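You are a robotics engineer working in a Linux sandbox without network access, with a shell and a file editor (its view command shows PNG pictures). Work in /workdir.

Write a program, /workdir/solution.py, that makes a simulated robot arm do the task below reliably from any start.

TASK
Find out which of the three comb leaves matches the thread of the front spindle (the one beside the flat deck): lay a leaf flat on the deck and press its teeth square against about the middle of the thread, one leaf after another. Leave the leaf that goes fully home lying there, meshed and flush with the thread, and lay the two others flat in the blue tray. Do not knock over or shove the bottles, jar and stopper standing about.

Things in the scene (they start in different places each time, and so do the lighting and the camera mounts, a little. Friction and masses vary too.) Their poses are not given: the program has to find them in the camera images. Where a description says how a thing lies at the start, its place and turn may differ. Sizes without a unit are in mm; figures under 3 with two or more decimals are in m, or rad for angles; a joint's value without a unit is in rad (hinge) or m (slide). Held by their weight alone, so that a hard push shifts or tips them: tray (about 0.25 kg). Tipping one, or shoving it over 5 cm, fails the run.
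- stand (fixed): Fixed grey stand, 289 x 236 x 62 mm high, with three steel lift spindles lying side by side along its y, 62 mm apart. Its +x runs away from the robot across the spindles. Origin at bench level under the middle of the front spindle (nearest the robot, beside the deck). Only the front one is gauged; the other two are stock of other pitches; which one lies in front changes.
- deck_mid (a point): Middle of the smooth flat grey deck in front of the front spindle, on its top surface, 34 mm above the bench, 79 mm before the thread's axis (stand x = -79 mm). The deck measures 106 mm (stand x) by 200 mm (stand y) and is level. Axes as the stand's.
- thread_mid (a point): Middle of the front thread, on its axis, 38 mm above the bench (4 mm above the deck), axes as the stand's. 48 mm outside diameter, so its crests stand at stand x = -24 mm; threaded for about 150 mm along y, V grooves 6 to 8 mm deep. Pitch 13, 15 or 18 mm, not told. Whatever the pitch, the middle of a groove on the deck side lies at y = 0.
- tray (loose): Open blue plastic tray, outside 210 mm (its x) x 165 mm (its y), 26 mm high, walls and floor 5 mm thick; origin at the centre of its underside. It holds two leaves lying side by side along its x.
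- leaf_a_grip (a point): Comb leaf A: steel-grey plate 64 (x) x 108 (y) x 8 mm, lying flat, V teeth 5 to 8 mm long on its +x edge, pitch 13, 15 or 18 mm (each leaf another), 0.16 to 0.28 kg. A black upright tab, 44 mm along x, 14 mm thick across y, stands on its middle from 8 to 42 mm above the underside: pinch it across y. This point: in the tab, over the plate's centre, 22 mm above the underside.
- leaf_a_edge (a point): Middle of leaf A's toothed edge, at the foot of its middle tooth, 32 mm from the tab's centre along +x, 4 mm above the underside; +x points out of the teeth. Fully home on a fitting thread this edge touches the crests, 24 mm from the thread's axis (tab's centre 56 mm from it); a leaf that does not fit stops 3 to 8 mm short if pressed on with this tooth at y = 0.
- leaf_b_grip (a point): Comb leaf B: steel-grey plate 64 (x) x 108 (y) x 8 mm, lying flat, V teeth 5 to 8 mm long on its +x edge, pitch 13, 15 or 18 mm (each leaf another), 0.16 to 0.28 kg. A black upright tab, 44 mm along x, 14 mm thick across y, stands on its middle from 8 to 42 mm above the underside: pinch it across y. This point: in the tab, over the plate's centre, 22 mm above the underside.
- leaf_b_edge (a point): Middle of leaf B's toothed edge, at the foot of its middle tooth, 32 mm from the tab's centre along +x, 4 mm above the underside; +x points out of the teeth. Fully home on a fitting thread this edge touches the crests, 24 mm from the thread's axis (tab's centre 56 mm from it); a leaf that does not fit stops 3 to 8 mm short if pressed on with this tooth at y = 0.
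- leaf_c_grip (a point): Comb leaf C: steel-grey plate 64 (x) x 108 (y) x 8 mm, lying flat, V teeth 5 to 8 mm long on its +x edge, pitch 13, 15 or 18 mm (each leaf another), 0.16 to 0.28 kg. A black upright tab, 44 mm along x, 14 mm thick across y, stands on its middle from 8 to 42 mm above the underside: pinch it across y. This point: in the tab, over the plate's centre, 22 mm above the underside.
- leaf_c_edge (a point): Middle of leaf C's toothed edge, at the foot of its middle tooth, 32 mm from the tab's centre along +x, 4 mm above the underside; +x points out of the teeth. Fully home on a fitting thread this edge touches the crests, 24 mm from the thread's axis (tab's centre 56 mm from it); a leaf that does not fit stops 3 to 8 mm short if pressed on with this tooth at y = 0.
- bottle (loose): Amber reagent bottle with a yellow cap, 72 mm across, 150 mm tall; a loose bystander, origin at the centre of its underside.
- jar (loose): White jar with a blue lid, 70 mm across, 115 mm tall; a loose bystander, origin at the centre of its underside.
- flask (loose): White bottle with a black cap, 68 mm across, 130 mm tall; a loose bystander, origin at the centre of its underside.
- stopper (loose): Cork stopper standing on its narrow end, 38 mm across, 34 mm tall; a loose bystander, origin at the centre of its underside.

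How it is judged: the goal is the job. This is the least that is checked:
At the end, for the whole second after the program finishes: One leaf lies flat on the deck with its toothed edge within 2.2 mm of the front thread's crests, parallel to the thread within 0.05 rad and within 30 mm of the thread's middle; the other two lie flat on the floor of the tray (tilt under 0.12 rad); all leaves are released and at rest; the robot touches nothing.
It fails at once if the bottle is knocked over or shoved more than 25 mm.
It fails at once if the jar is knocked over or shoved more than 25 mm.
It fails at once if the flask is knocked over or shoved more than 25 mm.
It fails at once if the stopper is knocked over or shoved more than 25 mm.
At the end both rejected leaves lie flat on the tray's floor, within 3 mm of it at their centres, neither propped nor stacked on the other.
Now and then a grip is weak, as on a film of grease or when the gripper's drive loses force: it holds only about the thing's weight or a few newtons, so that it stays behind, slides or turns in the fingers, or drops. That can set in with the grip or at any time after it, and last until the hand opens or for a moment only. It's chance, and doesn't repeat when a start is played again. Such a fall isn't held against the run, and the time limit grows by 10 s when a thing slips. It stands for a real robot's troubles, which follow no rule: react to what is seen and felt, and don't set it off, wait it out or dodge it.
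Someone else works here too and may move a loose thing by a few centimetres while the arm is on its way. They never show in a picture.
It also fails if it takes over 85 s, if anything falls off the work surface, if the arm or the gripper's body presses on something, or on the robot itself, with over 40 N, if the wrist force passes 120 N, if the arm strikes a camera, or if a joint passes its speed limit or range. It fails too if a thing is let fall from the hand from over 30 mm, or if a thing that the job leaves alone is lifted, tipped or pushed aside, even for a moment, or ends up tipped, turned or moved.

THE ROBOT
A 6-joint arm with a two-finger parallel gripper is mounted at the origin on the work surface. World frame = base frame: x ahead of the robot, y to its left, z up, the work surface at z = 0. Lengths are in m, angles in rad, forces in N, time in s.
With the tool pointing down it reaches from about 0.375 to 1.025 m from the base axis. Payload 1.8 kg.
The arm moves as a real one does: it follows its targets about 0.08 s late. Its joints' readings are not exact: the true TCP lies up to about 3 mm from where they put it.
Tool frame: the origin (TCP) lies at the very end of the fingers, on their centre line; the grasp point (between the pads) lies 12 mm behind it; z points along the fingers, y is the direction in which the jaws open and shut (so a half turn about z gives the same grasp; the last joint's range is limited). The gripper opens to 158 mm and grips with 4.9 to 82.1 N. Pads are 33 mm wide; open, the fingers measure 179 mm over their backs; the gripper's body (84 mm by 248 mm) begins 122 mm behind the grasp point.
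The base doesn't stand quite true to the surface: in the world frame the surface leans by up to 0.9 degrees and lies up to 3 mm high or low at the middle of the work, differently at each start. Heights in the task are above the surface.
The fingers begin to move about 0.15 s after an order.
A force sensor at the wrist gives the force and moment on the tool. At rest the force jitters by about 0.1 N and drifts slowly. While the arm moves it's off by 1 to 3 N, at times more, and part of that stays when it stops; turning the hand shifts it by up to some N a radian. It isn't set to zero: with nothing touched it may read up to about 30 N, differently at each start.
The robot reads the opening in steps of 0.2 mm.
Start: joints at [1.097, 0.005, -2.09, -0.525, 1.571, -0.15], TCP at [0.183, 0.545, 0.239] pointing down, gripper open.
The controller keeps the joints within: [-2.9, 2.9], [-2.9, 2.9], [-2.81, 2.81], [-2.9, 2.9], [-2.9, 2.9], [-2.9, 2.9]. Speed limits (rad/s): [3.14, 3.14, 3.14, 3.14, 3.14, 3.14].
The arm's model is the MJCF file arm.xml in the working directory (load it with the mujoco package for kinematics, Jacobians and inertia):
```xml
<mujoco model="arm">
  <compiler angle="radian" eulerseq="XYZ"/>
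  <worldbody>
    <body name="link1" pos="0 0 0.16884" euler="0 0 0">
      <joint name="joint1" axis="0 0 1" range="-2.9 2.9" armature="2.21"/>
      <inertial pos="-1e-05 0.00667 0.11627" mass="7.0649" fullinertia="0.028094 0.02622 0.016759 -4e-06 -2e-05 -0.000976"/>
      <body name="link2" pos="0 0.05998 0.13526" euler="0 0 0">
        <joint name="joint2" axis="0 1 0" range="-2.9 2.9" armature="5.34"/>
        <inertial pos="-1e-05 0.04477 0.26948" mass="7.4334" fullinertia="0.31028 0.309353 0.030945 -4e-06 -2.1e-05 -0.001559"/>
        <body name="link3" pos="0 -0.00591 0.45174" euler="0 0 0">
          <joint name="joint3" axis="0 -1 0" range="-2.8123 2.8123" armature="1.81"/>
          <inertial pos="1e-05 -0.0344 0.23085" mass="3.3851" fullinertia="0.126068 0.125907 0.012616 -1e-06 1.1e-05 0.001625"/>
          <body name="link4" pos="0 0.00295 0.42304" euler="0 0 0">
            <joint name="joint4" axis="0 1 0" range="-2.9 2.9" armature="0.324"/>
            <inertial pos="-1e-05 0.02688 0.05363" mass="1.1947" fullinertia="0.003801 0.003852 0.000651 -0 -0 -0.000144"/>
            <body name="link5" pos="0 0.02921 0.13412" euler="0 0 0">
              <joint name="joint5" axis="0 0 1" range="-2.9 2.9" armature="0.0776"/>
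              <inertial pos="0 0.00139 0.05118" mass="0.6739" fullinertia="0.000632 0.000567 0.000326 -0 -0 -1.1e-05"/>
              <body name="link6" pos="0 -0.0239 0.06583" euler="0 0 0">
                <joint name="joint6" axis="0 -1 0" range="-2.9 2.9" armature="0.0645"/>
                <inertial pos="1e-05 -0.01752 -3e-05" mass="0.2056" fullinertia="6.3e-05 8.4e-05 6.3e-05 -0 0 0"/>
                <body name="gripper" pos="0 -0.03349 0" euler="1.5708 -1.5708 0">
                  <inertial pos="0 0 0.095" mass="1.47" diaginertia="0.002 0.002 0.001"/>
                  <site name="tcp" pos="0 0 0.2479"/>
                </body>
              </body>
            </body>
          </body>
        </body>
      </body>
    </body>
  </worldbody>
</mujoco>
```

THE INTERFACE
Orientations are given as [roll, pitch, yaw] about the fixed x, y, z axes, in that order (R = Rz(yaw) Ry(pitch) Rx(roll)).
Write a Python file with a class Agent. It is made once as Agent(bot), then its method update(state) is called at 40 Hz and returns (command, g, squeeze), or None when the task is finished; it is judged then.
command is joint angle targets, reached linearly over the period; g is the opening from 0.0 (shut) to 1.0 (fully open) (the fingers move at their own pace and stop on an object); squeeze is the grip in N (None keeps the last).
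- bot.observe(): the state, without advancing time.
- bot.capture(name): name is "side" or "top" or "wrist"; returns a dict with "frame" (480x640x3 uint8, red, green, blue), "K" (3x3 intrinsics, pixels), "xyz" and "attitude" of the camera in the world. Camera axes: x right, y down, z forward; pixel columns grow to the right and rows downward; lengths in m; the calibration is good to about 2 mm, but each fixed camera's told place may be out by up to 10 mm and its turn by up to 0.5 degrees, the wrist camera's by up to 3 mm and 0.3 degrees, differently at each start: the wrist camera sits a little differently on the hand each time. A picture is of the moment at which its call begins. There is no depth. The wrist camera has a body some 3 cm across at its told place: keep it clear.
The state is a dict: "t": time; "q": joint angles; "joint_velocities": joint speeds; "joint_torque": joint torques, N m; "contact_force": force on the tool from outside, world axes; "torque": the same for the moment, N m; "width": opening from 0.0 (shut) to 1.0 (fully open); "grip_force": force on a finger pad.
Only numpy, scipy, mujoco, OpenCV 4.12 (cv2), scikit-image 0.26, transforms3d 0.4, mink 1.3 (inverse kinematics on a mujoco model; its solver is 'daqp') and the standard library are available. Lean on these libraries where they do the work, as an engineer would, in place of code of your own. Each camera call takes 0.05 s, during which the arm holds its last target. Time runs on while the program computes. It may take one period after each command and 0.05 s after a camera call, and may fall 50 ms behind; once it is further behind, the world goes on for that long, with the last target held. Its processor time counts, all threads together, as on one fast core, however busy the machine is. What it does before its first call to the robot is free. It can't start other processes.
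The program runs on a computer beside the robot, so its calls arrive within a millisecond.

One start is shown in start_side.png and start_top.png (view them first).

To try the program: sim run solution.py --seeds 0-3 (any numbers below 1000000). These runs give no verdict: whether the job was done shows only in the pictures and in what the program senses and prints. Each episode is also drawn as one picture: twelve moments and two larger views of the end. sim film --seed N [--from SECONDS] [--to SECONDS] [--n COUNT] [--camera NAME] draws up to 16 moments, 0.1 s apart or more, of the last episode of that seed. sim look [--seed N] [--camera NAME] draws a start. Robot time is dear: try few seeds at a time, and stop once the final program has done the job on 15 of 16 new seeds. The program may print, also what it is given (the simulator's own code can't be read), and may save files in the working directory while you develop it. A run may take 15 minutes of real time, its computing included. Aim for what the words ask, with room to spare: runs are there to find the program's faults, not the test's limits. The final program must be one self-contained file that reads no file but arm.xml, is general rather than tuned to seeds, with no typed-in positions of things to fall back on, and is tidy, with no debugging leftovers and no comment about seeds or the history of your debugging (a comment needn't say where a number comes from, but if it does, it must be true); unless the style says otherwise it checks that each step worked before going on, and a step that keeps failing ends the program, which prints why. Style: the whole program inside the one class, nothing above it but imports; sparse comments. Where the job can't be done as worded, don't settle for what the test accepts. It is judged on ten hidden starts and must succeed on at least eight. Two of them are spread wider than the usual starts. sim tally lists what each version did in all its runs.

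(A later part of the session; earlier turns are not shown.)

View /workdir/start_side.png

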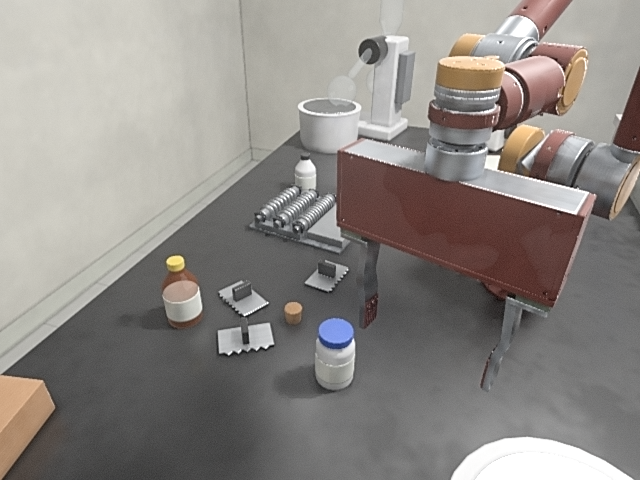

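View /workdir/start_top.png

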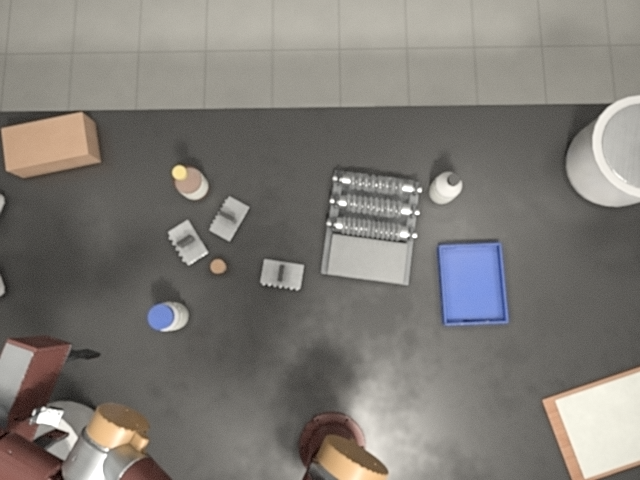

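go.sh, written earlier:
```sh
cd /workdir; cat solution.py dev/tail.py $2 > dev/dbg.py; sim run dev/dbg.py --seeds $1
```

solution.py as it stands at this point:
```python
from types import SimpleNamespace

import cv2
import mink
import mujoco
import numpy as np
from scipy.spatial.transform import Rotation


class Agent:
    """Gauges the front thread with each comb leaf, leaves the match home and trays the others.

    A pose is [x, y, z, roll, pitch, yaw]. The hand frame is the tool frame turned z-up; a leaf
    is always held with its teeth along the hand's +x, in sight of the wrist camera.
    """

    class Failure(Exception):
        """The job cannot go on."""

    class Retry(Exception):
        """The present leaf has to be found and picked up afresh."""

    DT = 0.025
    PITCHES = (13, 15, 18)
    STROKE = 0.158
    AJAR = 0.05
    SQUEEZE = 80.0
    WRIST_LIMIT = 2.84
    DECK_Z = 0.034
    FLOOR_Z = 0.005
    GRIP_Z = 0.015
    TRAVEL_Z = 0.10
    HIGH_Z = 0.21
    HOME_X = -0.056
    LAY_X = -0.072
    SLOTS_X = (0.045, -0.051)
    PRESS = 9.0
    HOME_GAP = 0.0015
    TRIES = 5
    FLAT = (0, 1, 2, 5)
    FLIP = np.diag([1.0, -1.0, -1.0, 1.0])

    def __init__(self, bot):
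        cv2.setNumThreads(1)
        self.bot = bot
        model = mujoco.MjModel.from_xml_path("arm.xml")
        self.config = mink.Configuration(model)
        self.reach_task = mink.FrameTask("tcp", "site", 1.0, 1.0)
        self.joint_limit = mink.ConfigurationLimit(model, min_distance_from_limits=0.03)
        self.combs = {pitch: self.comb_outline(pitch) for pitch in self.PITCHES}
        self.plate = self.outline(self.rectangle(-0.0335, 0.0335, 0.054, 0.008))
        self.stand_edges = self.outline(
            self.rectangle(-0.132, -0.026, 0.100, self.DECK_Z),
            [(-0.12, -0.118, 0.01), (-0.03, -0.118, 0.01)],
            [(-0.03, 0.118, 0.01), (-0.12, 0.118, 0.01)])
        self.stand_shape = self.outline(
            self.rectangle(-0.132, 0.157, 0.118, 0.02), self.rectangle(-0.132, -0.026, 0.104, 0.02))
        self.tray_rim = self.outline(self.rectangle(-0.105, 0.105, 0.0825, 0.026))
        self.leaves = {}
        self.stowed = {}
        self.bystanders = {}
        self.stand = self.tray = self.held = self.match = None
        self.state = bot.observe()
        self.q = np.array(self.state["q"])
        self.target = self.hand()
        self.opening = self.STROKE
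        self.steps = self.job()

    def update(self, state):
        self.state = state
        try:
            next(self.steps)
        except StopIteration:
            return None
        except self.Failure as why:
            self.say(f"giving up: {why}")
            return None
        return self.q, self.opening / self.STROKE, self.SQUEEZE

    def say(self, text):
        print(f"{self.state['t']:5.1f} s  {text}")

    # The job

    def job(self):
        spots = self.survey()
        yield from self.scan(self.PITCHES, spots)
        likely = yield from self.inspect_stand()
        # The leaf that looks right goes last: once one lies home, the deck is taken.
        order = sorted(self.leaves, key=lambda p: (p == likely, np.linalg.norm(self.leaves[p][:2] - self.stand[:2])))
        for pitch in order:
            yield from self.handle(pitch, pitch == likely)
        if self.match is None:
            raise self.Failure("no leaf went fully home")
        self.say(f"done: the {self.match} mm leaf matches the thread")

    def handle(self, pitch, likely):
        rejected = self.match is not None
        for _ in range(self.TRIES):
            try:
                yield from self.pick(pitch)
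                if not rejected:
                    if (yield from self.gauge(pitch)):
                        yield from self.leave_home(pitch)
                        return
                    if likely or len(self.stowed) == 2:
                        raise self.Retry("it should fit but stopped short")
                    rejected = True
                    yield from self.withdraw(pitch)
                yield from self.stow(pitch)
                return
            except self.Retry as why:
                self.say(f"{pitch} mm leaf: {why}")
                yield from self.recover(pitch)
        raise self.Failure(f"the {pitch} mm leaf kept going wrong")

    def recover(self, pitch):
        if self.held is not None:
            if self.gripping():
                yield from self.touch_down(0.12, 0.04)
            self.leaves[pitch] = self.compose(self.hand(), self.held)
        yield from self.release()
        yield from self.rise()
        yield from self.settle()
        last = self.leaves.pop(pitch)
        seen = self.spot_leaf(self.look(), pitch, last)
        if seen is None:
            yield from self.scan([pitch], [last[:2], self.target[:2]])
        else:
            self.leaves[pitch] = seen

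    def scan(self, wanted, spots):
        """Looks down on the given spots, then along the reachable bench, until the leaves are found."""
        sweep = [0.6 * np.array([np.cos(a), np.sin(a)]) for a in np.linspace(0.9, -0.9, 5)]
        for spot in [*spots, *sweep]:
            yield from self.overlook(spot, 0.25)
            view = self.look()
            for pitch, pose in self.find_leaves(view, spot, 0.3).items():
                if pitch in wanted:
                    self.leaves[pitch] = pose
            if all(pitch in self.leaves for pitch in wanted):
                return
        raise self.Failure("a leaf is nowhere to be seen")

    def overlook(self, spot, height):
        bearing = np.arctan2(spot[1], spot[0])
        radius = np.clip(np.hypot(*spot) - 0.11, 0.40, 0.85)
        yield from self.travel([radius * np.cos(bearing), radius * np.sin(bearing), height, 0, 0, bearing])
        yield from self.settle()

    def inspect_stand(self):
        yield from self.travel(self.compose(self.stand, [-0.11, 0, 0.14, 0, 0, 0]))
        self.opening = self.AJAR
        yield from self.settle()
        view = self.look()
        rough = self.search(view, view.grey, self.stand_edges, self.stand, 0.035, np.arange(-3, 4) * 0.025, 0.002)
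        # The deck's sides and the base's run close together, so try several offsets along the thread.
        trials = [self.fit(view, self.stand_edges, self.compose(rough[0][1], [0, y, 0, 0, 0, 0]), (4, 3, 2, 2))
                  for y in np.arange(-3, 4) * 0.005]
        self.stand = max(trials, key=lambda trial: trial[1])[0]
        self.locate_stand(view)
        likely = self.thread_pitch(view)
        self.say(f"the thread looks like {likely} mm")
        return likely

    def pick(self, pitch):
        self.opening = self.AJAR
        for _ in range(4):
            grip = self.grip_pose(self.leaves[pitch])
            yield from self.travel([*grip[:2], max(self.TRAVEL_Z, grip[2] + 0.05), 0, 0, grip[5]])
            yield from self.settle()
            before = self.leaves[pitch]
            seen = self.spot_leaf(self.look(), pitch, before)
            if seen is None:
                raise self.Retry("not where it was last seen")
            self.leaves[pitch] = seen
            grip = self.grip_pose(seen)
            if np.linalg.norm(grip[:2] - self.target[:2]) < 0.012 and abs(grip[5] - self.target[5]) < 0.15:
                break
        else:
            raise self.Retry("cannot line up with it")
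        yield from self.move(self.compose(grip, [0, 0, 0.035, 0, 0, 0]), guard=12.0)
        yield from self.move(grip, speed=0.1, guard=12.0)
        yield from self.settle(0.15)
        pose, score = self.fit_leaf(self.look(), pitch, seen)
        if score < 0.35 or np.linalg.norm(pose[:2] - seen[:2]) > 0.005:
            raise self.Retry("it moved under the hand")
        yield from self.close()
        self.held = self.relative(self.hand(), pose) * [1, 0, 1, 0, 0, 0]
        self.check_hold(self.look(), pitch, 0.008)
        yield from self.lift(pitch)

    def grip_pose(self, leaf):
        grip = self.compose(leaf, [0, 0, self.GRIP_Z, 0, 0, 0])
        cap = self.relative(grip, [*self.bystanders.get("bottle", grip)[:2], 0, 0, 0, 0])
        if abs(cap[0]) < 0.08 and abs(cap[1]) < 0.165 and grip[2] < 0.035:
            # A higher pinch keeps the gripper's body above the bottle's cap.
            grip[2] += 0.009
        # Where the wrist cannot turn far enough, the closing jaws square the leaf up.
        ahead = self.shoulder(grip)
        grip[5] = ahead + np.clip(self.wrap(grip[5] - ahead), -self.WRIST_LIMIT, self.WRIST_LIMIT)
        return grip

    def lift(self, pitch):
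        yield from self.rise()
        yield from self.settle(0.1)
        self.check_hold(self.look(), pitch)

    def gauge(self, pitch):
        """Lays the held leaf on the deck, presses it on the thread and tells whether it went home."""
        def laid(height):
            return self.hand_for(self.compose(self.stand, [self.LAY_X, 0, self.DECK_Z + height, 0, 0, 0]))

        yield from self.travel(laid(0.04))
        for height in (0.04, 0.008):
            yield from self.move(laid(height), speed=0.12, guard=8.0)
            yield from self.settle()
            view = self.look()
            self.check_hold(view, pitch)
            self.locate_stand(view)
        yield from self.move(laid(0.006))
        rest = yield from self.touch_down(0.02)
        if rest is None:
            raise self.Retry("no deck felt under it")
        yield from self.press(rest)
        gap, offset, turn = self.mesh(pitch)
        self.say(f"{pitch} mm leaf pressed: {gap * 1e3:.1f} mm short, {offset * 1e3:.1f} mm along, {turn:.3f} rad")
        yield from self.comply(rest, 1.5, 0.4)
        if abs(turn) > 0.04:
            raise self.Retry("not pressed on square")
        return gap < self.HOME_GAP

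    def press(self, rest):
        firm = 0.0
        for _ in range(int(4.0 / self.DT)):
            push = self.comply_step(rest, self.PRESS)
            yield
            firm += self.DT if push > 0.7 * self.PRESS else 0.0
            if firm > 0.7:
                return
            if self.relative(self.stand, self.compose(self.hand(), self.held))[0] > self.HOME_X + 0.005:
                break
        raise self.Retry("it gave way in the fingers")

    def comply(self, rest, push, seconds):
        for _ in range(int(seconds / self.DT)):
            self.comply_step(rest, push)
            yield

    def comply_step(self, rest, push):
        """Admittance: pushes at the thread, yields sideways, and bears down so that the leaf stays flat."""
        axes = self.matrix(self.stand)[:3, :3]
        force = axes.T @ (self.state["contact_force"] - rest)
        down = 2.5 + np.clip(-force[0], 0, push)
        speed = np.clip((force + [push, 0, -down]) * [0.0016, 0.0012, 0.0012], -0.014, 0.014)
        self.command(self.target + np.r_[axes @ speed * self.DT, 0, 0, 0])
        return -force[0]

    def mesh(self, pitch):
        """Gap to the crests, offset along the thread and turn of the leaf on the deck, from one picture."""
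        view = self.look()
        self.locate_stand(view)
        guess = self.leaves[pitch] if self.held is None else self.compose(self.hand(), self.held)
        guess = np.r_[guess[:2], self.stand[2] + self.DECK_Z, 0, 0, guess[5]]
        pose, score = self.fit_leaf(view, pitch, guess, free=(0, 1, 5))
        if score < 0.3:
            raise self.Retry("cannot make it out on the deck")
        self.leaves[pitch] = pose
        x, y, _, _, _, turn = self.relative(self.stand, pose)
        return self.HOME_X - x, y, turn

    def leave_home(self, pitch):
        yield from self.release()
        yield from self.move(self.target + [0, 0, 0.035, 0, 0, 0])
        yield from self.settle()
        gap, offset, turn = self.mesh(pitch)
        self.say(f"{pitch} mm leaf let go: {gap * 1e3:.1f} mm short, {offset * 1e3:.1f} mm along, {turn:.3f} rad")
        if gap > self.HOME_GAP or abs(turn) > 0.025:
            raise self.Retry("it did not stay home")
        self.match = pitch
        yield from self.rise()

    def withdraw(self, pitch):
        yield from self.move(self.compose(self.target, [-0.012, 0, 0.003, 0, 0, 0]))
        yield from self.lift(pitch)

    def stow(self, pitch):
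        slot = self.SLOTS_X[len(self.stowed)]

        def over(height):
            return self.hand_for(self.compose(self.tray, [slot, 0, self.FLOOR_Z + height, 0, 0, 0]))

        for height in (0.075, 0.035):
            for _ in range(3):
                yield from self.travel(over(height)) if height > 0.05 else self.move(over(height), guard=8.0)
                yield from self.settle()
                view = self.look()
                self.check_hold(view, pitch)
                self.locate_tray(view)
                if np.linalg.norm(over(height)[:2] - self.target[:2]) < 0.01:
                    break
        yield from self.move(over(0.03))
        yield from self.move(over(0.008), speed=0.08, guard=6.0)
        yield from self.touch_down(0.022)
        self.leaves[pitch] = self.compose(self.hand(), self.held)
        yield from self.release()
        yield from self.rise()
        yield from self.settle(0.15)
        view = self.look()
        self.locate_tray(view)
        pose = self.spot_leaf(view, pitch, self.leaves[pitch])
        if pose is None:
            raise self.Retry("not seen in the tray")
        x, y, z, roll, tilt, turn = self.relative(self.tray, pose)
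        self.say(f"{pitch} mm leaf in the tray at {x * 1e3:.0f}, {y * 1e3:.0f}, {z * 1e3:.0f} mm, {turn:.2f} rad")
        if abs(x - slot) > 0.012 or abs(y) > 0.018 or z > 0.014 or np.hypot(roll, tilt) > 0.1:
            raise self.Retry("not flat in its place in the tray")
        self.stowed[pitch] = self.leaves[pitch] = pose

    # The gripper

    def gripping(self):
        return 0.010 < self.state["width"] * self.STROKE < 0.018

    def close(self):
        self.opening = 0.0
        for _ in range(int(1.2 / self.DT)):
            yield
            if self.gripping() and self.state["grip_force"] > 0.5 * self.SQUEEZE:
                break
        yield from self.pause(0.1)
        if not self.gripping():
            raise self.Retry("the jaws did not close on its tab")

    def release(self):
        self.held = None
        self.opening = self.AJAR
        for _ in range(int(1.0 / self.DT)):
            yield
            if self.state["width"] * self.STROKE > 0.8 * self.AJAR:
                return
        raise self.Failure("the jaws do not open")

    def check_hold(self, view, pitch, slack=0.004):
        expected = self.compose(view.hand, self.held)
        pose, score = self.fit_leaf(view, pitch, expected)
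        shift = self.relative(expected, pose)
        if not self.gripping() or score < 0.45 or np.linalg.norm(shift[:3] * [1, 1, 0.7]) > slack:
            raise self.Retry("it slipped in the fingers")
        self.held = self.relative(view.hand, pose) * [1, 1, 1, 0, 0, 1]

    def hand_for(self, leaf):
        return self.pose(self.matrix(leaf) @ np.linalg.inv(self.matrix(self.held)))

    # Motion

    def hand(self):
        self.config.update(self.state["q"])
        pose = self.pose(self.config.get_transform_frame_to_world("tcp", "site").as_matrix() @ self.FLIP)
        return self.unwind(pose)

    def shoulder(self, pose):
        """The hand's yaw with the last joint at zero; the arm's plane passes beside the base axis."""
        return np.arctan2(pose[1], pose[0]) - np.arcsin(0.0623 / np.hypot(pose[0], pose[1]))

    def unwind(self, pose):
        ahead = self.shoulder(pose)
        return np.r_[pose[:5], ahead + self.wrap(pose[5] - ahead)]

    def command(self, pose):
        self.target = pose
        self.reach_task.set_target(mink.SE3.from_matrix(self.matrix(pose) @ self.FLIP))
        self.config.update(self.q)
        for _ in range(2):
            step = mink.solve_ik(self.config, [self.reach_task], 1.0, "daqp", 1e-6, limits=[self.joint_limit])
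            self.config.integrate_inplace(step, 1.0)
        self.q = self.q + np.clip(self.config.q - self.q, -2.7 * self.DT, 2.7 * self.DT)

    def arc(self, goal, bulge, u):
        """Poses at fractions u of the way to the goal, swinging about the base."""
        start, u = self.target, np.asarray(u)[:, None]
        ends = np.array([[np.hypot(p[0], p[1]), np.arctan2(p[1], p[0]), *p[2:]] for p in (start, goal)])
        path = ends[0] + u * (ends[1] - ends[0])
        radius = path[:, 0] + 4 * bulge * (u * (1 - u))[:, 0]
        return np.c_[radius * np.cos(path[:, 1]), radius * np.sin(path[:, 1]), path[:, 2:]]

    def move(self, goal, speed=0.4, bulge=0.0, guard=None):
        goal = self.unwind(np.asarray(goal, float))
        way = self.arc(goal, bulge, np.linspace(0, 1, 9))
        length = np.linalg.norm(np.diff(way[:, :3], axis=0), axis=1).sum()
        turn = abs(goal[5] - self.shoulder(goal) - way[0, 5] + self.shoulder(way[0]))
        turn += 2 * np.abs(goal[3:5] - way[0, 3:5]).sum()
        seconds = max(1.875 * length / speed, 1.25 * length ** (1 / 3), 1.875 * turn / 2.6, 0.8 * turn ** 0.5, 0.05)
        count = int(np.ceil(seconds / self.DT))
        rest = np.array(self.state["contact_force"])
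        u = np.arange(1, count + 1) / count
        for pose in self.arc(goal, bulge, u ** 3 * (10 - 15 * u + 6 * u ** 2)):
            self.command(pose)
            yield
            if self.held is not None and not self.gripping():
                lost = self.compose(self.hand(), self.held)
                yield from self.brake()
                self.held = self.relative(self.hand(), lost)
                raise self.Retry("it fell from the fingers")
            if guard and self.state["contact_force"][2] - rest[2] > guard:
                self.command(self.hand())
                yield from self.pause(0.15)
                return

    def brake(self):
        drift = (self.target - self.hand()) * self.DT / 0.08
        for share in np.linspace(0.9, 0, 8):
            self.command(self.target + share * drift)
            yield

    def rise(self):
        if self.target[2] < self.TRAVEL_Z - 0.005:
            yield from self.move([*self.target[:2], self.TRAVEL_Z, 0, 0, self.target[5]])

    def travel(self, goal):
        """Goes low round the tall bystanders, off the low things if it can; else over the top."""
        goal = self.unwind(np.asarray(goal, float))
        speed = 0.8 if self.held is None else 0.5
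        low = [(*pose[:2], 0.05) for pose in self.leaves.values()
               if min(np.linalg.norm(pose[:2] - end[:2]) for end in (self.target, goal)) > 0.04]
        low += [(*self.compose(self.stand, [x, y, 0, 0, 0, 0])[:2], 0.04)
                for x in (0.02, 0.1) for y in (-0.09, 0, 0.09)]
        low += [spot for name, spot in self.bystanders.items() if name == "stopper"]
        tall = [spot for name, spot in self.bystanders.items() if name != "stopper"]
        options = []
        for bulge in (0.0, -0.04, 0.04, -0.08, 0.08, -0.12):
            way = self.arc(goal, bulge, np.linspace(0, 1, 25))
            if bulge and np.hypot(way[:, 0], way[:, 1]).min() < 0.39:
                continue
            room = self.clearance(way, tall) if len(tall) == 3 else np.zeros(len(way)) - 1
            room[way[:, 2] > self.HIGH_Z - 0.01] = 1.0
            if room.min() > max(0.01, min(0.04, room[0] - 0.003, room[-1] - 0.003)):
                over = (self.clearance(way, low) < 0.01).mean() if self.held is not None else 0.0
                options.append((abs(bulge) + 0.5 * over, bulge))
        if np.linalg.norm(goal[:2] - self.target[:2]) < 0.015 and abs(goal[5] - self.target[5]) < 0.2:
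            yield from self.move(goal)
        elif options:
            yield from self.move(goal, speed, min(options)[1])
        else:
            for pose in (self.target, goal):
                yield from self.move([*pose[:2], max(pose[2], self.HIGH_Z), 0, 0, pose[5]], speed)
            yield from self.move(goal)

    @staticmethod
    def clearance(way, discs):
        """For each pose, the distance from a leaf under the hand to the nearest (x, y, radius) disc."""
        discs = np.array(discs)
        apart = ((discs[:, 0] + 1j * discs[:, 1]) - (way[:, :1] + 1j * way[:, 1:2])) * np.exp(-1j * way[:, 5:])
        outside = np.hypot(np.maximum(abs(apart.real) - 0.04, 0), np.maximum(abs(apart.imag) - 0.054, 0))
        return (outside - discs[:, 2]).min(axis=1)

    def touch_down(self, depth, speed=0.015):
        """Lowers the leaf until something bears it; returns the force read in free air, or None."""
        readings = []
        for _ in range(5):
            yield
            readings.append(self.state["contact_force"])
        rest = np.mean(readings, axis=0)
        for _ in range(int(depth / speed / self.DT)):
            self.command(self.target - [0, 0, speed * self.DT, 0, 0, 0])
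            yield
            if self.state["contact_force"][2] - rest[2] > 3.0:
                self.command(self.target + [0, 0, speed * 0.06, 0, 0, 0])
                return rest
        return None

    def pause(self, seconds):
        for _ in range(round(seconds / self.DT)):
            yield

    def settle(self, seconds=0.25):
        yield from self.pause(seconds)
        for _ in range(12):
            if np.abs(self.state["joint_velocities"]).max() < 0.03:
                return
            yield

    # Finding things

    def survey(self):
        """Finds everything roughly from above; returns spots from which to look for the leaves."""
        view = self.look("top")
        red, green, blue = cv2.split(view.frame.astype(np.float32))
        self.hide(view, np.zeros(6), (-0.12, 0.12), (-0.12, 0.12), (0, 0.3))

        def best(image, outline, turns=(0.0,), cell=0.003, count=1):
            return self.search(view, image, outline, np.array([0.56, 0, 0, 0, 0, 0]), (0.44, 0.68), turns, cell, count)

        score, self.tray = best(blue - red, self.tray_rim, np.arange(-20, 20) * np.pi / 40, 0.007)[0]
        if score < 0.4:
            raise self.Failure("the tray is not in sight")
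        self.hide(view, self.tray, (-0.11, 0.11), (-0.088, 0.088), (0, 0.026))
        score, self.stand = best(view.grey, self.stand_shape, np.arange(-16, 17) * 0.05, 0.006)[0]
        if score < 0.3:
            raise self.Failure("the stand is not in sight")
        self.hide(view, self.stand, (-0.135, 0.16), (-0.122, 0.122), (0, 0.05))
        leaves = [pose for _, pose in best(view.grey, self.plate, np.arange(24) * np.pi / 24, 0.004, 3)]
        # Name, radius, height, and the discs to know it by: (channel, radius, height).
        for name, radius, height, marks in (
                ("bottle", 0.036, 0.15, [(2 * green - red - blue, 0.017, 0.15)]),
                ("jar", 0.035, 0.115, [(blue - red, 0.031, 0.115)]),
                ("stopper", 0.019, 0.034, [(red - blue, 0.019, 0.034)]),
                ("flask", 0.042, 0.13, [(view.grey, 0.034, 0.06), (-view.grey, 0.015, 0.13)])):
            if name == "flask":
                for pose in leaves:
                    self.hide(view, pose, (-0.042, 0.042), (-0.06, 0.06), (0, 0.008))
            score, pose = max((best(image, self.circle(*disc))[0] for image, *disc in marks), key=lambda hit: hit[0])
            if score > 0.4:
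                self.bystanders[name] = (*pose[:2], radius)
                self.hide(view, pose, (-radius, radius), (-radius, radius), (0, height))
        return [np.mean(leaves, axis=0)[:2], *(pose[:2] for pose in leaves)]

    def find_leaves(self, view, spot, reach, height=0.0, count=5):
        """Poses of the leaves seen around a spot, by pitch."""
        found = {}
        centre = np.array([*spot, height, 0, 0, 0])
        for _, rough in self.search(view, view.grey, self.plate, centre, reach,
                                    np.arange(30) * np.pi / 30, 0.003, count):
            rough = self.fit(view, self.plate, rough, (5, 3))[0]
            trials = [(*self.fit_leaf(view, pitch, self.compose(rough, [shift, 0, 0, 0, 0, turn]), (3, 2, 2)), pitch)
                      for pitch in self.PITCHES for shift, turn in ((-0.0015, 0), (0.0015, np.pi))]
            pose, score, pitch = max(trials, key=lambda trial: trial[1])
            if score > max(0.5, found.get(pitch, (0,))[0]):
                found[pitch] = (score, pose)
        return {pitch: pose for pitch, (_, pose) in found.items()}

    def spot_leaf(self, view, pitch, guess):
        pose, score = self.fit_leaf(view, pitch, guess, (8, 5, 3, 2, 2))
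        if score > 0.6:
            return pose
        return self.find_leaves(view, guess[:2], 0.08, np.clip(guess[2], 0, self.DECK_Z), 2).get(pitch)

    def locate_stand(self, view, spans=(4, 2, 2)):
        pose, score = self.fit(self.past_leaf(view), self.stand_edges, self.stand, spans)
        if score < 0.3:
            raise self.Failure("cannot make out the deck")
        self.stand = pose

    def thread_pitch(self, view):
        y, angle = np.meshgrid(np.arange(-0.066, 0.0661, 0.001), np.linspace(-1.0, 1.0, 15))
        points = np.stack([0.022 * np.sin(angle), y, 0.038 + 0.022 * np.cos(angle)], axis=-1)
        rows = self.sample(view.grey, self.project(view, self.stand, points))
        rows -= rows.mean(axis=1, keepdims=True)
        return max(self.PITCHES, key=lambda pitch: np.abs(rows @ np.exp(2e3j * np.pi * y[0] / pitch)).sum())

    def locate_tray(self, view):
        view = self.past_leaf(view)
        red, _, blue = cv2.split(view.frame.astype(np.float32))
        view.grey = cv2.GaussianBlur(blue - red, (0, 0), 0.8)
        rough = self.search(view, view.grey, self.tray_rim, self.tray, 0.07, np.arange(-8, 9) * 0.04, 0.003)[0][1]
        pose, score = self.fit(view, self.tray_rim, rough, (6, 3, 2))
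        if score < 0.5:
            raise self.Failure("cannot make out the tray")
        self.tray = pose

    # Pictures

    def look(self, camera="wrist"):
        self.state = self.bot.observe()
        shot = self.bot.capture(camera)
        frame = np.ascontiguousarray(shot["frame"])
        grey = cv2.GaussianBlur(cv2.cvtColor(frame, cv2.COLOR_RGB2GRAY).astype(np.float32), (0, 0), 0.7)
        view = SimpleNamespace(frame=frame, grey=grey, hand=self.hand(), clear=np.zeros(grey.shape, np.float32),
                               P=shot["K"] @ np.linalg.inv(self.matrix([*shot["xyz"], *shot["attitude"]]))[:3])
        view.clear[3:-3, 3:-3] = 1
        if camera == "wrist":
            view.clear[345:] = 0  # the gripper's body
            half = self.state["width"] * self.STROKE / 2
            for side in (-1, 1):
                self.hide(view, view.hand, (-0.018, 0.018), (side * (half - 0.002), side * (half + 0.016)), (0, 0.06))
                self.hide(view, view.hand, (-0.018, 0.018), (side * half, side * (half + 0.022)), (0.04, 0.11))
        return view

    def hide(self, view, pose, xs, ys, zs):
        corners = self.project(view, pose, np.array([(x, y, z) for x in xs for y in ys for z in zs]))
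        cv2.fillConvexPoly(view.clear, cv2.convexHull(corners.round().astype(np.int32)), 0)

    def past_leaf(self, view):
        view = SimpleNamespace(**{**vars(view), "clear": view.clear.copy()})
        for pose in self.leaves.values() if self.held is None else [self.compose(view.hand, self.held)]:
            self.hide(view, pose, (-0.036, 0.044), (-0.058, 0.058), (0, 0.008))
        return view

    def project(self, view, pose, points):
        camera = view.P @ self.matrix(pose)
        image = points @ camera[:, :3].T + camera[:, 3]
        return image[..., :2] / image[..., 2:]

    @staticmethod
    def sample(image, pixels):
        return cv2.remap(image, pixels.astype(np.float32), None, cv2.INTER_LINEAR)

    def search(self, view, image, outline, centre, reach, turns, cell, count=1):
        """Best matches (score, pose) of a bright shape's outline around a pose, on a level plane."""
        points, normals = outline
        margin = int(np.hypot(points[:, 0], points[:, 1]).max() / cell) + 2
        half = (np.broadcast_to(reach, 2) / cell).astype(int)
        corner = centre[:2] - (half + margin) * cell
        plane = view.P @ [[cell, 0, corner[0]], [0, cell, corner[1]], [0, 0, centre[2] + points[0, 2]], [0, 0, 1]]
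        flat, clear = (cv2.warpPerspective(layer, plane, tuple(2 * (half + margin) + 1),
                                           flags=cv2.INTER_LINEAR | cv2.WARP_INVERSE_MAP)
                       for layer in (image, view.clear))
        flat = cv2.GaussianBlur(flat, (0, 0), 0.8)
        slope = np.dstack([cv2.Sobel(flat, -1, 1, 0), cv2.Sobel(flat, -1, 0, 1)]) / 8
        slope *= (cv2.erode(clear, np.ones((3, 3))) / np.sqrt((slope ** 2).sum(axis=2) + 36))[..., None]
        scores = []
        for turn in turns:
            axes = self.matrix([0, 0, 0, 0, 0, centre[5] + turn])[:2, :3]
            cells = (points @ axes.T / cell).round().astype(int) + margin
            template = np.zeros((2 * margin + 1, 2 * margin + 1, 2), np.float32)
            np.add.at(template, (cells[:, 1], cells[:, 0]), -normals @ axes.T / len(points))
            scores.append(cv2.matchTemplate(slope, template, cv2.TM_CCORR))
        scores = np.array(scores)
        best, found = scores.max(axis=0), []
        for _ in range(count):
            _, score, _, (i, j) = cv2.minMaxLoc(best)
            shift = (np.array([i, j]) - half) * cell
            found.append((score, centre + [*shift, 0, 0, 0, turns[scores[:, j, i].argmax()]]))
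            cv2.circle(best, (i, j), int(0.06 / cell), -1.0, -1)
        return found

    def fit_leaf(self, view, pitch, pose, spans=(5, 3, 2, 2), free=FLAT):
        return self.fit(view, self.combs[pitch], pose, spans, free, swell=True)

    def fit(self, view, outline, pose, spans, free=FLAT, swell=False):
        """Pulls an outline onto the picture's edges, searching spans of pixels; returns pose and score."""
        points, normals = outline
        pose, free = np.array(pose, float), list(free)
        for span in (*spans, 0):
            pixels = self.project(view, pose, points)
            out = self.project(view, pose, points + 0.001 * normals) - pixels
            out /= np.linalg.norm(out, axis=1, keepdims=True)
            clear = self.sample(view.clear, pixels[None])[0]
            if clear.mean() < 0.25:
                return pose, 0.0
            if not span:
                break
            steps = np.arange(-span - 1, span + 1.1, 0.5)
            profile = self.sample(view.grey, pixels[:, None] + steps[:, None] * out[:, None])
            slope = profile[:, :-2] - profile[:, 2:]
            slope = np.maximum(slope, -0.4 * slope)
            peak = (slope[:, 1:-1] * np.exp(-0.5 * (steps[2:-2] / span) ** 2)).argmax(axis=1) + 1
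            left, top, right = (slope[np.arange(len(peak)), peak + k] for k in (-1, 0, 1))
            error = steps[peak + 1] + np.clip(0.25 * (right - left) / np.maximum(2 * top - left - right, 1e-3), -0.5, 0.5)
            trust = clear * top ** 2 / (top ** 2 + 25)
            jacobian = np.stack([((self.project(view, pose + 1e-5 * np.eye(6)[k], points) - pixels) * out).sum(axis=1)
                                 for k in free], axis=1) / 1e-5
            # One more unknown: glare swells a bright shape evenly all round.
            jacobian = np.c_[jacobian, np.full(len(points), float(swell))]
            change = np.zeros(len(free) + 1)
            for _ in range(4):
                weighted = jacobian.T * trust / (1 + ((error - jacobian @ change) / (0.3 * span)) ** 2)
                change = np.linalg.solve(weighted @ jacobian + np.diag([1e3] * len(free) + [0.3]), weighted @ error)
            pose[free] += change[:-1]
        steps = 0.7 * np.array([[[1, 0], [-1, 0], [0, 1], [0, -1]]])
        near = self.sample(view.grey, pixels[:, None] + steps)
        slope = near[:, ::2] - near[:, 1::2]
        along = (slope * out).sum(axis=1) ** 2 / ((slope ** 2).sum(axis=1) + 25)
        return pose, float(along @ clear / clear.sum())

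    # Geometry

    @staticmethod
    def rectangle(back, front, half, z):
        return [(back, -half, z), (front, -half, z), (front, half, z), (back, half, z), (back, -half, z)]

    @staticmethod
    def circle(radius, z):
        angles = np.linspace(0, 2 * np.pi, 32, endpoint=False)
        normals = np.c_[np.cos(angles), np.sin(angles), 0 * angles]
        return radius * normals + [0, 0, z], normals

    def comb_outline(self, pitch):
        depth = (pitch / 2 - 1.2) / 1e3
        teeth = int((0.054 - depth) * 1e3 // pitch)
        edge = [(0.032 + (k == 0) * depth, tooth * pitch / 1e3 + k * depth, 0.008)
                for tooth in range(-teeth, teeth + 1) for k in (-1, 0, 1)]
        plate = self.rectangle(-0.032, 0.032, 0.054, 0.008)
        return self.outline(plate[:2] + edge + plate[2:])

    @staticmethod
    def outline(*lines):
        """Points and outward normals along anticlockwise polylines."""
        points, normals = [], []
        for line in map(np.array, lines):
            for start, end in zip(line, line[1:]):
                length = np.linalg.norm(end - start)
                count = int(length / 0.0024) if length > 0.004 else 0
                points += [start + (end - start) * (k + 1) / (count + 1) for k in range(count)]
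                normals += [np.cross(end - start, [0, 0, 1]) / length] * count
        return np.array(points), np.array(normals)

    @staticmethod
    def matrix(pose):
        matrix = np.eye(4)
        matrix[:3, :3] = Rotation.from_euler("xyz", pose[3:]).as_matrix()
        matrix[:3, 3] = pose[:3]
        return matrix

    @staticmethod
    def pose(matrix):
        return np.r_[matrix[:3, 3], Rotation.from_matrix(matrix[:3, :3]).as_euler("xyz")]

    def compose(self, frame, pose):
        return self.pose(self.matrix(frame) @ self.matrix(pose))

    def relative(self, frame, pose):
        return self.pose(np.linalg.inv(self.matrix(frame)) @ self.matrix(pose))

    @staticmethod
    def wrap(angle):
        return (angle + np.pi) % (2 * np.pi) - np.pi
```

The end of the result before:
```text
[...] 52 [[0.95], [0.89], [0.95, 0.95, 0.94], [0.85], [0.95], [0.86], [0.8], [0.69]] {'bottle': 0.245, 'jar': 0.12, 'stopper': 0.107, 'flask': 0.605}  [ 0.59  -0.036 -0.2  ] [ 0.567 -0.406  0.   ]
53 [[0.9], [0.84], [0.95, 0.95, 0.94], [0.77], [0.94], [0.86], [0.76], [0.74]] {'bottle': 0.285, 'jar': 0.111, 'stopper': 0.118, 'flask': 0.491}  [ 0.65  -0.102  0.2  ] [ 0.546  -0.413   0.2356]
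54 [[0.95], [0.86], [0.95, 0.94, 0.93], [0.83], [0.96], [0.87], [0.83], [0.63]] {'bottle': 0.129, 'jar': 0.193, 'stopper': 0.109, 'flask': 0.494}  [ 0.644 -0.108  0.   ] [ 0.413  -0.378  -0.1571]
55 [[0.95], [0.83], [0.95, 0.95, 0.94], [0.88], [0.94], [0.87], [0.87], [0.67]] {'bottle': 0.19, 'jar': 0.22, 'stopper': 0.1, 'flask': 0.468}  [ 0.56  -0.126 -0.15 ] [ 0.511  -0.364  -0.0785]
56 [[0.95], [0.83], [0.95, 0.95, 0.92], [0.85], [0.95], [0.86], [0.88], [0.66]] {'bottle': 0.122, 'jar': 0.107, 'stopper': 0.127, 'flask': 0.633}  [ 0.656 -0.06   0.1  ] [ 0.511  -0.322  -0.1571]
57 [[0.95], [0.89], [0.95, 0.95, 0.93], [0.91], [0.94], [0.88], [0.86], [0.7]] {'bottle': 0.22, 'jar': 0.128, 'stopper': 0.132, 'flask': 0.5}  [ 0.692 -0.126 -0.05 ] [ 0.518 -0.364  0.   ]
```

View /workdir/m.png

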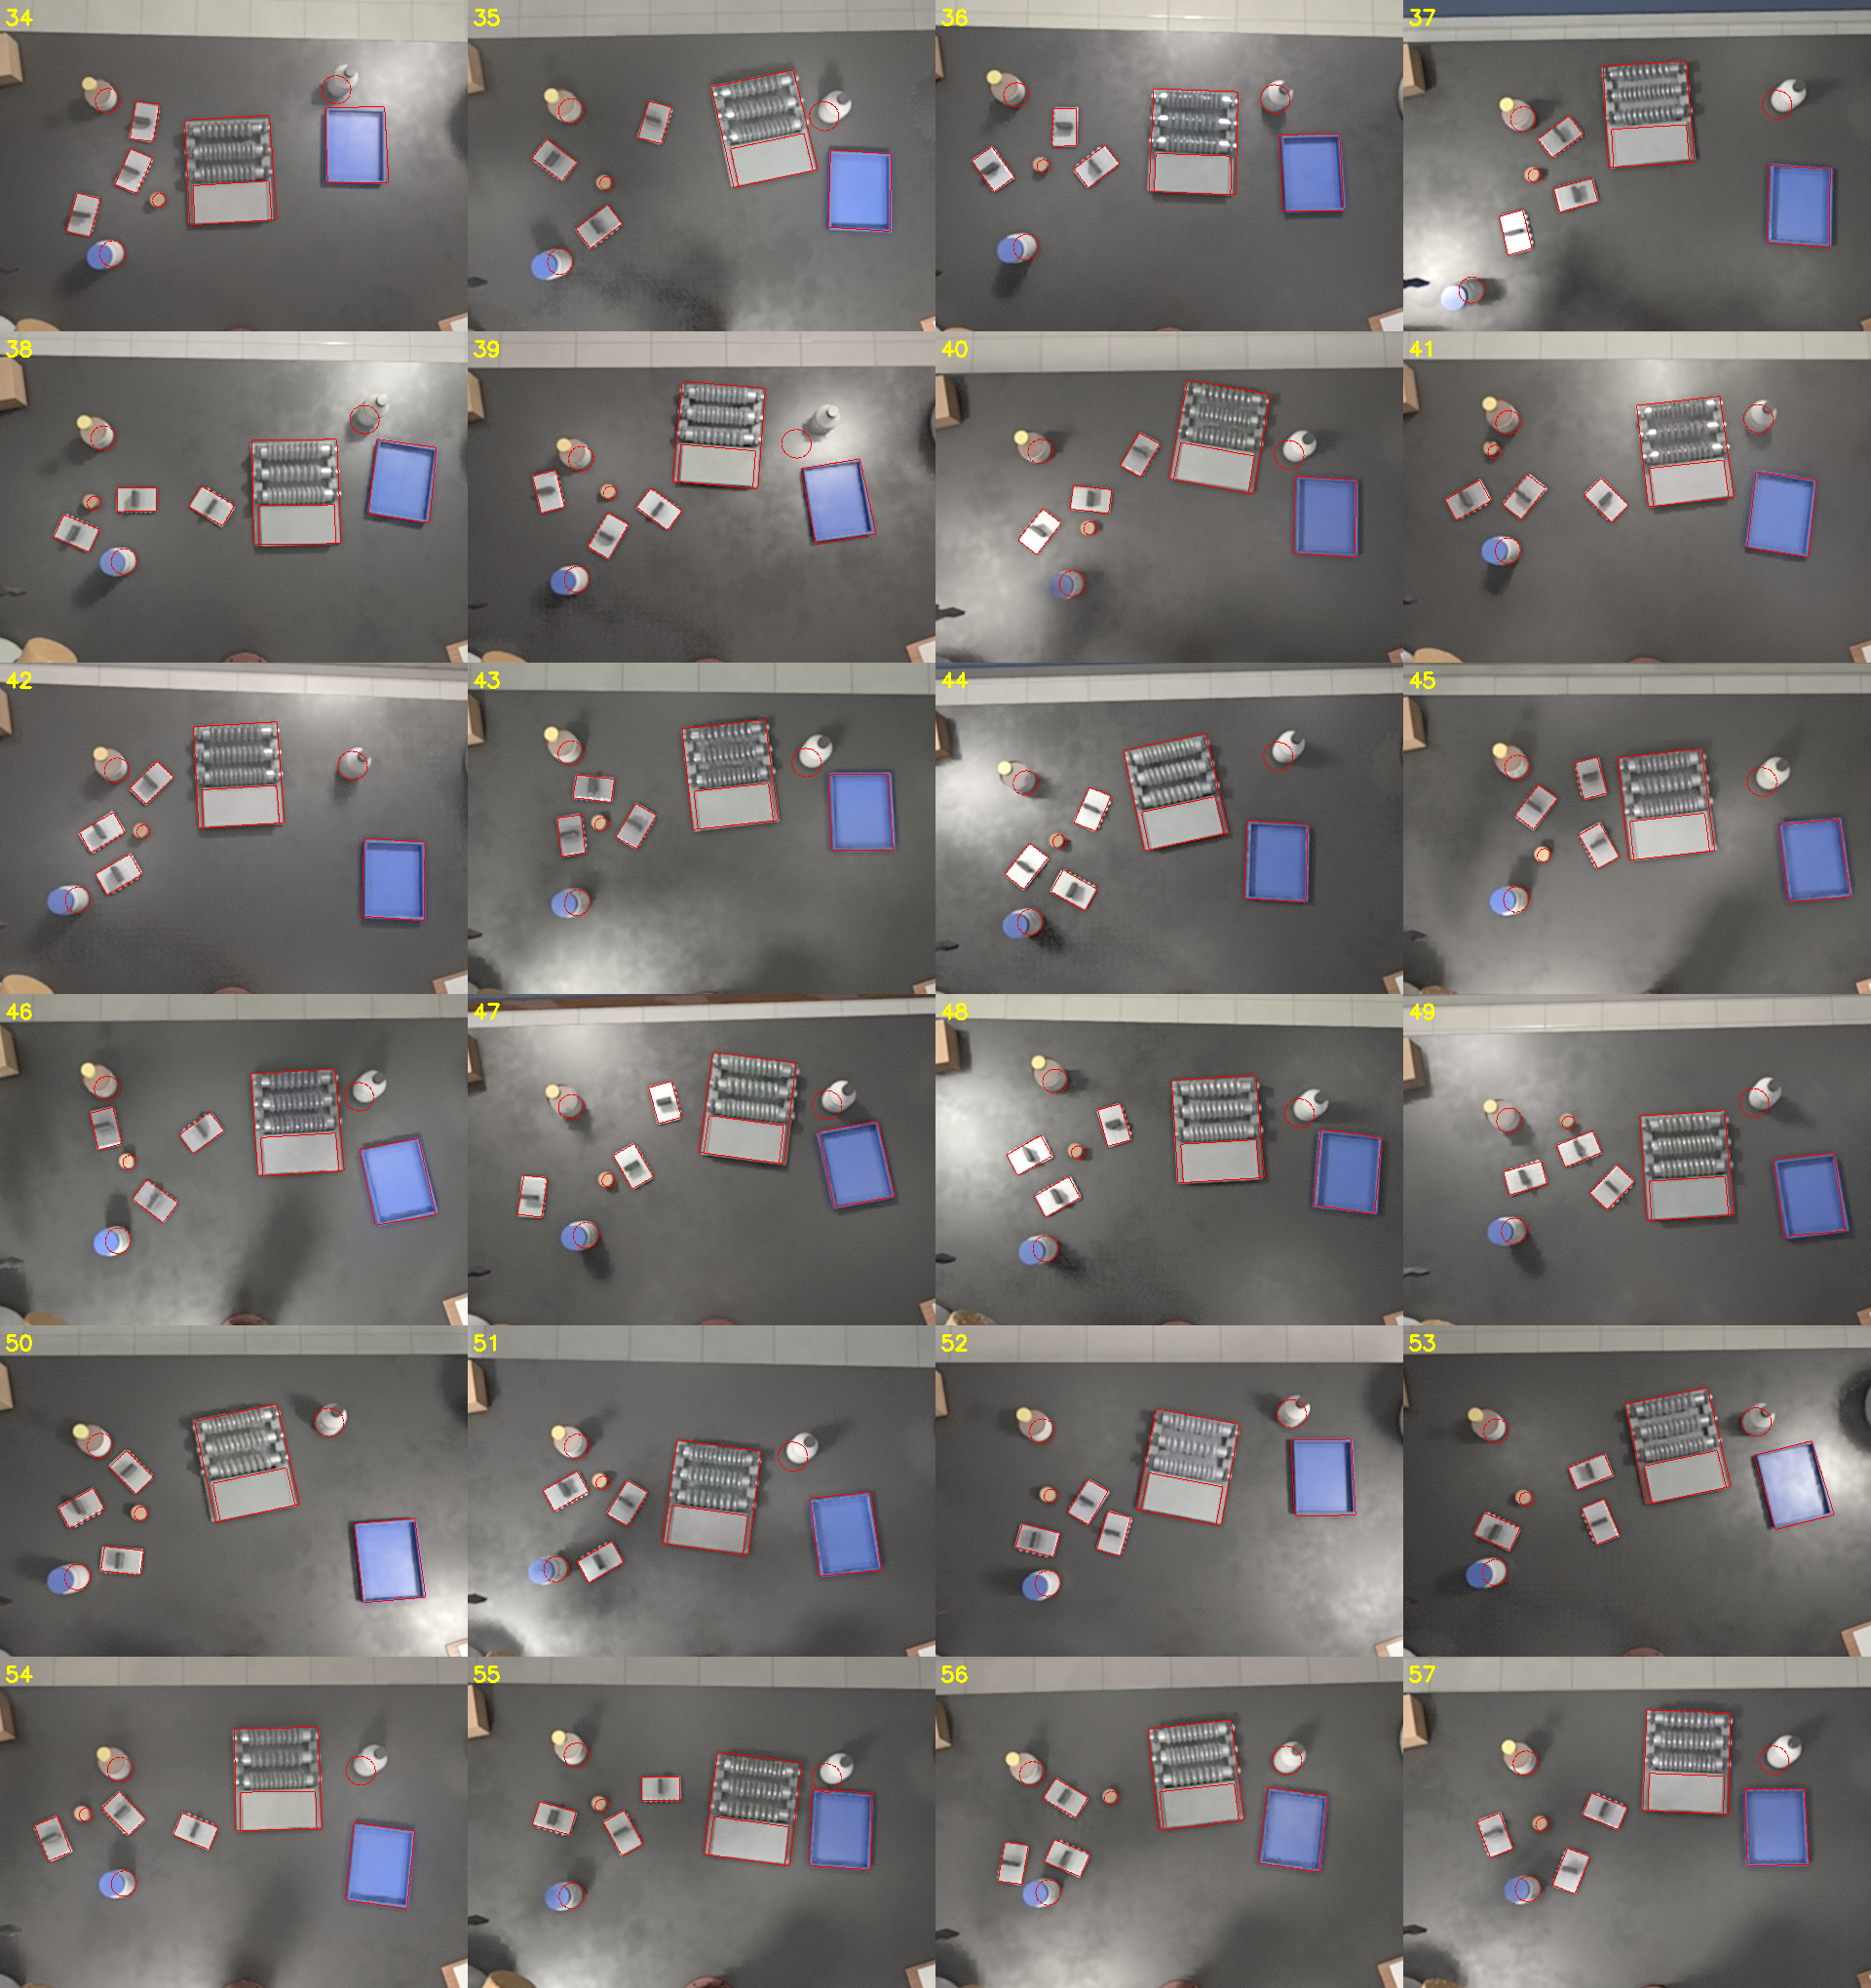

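```bash
cd /workdir; sed -i 's/grip\[2\] += 0.009/grip[2] += 0.011/; s/AJAR = 0.05$/AJAR = 0.044/' solution.py; bash dev/go.sh 2-4; bash dev/go.sh 46
```

```text
seed 2: ran (68.04 s, 0.37 s of it while the program computed)
  peaks (forces smoothed over 0.04 s; joint_speed as a share of its limit): {'wrist_N': 14.47, 'joint_speed': 0.82}; upsets: ['leaf_a was moved 19 mm at 20.3 s']
  printed:
      2.9 s  the thread looks like 18 mm
     13.3 s  15 mm leaf pressed: 4.8 mm short, -1.8 mm along, -0.003 rad
     19.1 s  15 mm leaf in the tray at 46, -1, 7 mm, -0.00 rad
     29.8 s  13 mm leaf pressed: 4.3 mm short, -1.5 mm along, -0.004 rad
     36.0 s  13 mm leaf in the tray at -50, -1, 7 mm, 0.00 rad
     46.4 s  18 mm leaf pressed: 0.6 mm short, 0.4 mm along, -0.000 rad
     47.8 s  18 mm leaf let go: 1.9 mm short, 0.3 mm along, -0.001 rad
     47.8 s  18 mm leaf: it did not stay home
     55.7 s  18 mm leaf pressed: 0.6 mm short, 0.5 mm along, 0.002 rad
     57.1 s  18 mm leaf let go: 1.6 mm short, 0.6 mm along, 0.001 rad
     57.1 s  18 mm leaf: it did not stay home
     64.9 s  18 mm leaf pressed: 0.5 mm short, 0.5 mm along, 0.001 rad
     66.3 s  18 mm leaf let go: 1.3 mm short, 0.6 mm along, 0.001 rad
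     66.7 s  done: the 18 mm leaf matches the thread
    saved 304025 by ['bottle', 'jar', 'stopper', 'flask']
seed 3: ran (47.93 s, 0.61 s of it while the program computed)
  peaks (forces smoothed over 0.04 s; joint_speed as a share of its limit): {'wrist_N': 15.21, 'joint_speed': 0.72}; upsets: ['leaf_a was moved 25 mm at 1.1 s']
  printed:
      3.1 s  the thread looks like 18 mm
      6.9 s  13 mm leaf: it fell from the fingers
     16.1 s  13 mm leaf pressed: 3.8 mm short, -0.3 mm along, -0.002 rad
     22.2 s  13 mm leaf in the tray at 47, -1, 7 mm, 0.00 rad
     35.5 s  15 mm leaf pressed: -1.9 mm short, 1.3 mm along, 0.000 rad
     36.9 s  15 mm leaf let go: -1.4 mm short, 2.9 mm along, -0.004 rad
     46.5 s  18 mm leaf in the tray at -49, -0, 7 mm, -0.00 rad
     46.5 s  done: the 15 mm leaf matches the thread
    saved 212652 by ['bottle', 'jar', 'stopper', 'flask']
seed 4: ran (55.82 s, 0.32 s of it while the program computed)
  peaks (forces smoothed over 0.04 s; joint_speed as a share of its limit): {'wrist_N': 16.47, 'joint_speed': 0.83}
  printed:
      2.8 s  the thread looks like 13 mm
     13.4 s  18 mm leaf pressed: 6.6 mm short, -1.2 mm along, -0.002 rad
     20.4 s  18 mm leaf in the tray at 45, -1, 2 mm, 0.00 rad
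     26.4 s  15 mm leaf: it fell from the fingers
     35.9 s  15 mm leaf pressed: 4.5 mm short, -0.9 mm along, -0.006 rad
     42.3 s  15 mm leaf in the tray at -52, -1, 1 mm, 0.00 rad
     52.7 s  13 mm leaf pressed: -0.0 mm short, 0.4 mm along, 0.000 rad
     54.1 s  13 mm leaf let go: 0.5 mm short, 1.2 mm along, -0.005 rad
     54.5 s  done: the 13 mm leaf matches the thread
    saved 175359 by ['bottle', 'jar', 'stopper', 'flask']
seed 2 drawn, picture: /workdir/pics/film_9_2.png
seed 3 drawn, picture: /workdir/pics/film_9_3.png
seed 4 drawn, picture: /workdir/pics/film_9_4.png
3 run
seed 46: ran (47.48 s, 0.23 s of it while the program computed)
  peaks (forces smoothed over 0.04 s; joint_speed as a share of its limit): {'wrist_N': 15.73, 'joint_speed': 0.82}
  printed:
      2.8 s  the thread looks like 13 mm
     11.4 s  18 mm leaf pressed: 5.6 mm short, 0.4 mm along, -0.003 rad
     17.4 s  18 mm leaf in the tray at 46, -0, 4 mm, 0.00 rad
     27.3 s  15 mm leaf pressed: 4.4 mm short, -0.9 mm along, -0.009 rad
     33.6 s  15 mm leaf in the tray at -51, -1, 5 mm, 0.00 rad
     44.7 s  13 mm leaf pressed: -0.3 mm short, 0.4 mm along, -0.004 rad
     46.1 s  13 mm leaf let go: 1.0 mm short, 1.9 mm along, -0.005 rad
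     46.1 s  done: the 13 mm leaf matches the thread
    saved 381183 by ['bottle', 'jar', 'stopper', 'flask']
seed 46 drawn, picture: /workdir/pics/film_10_46.png
1 run
```

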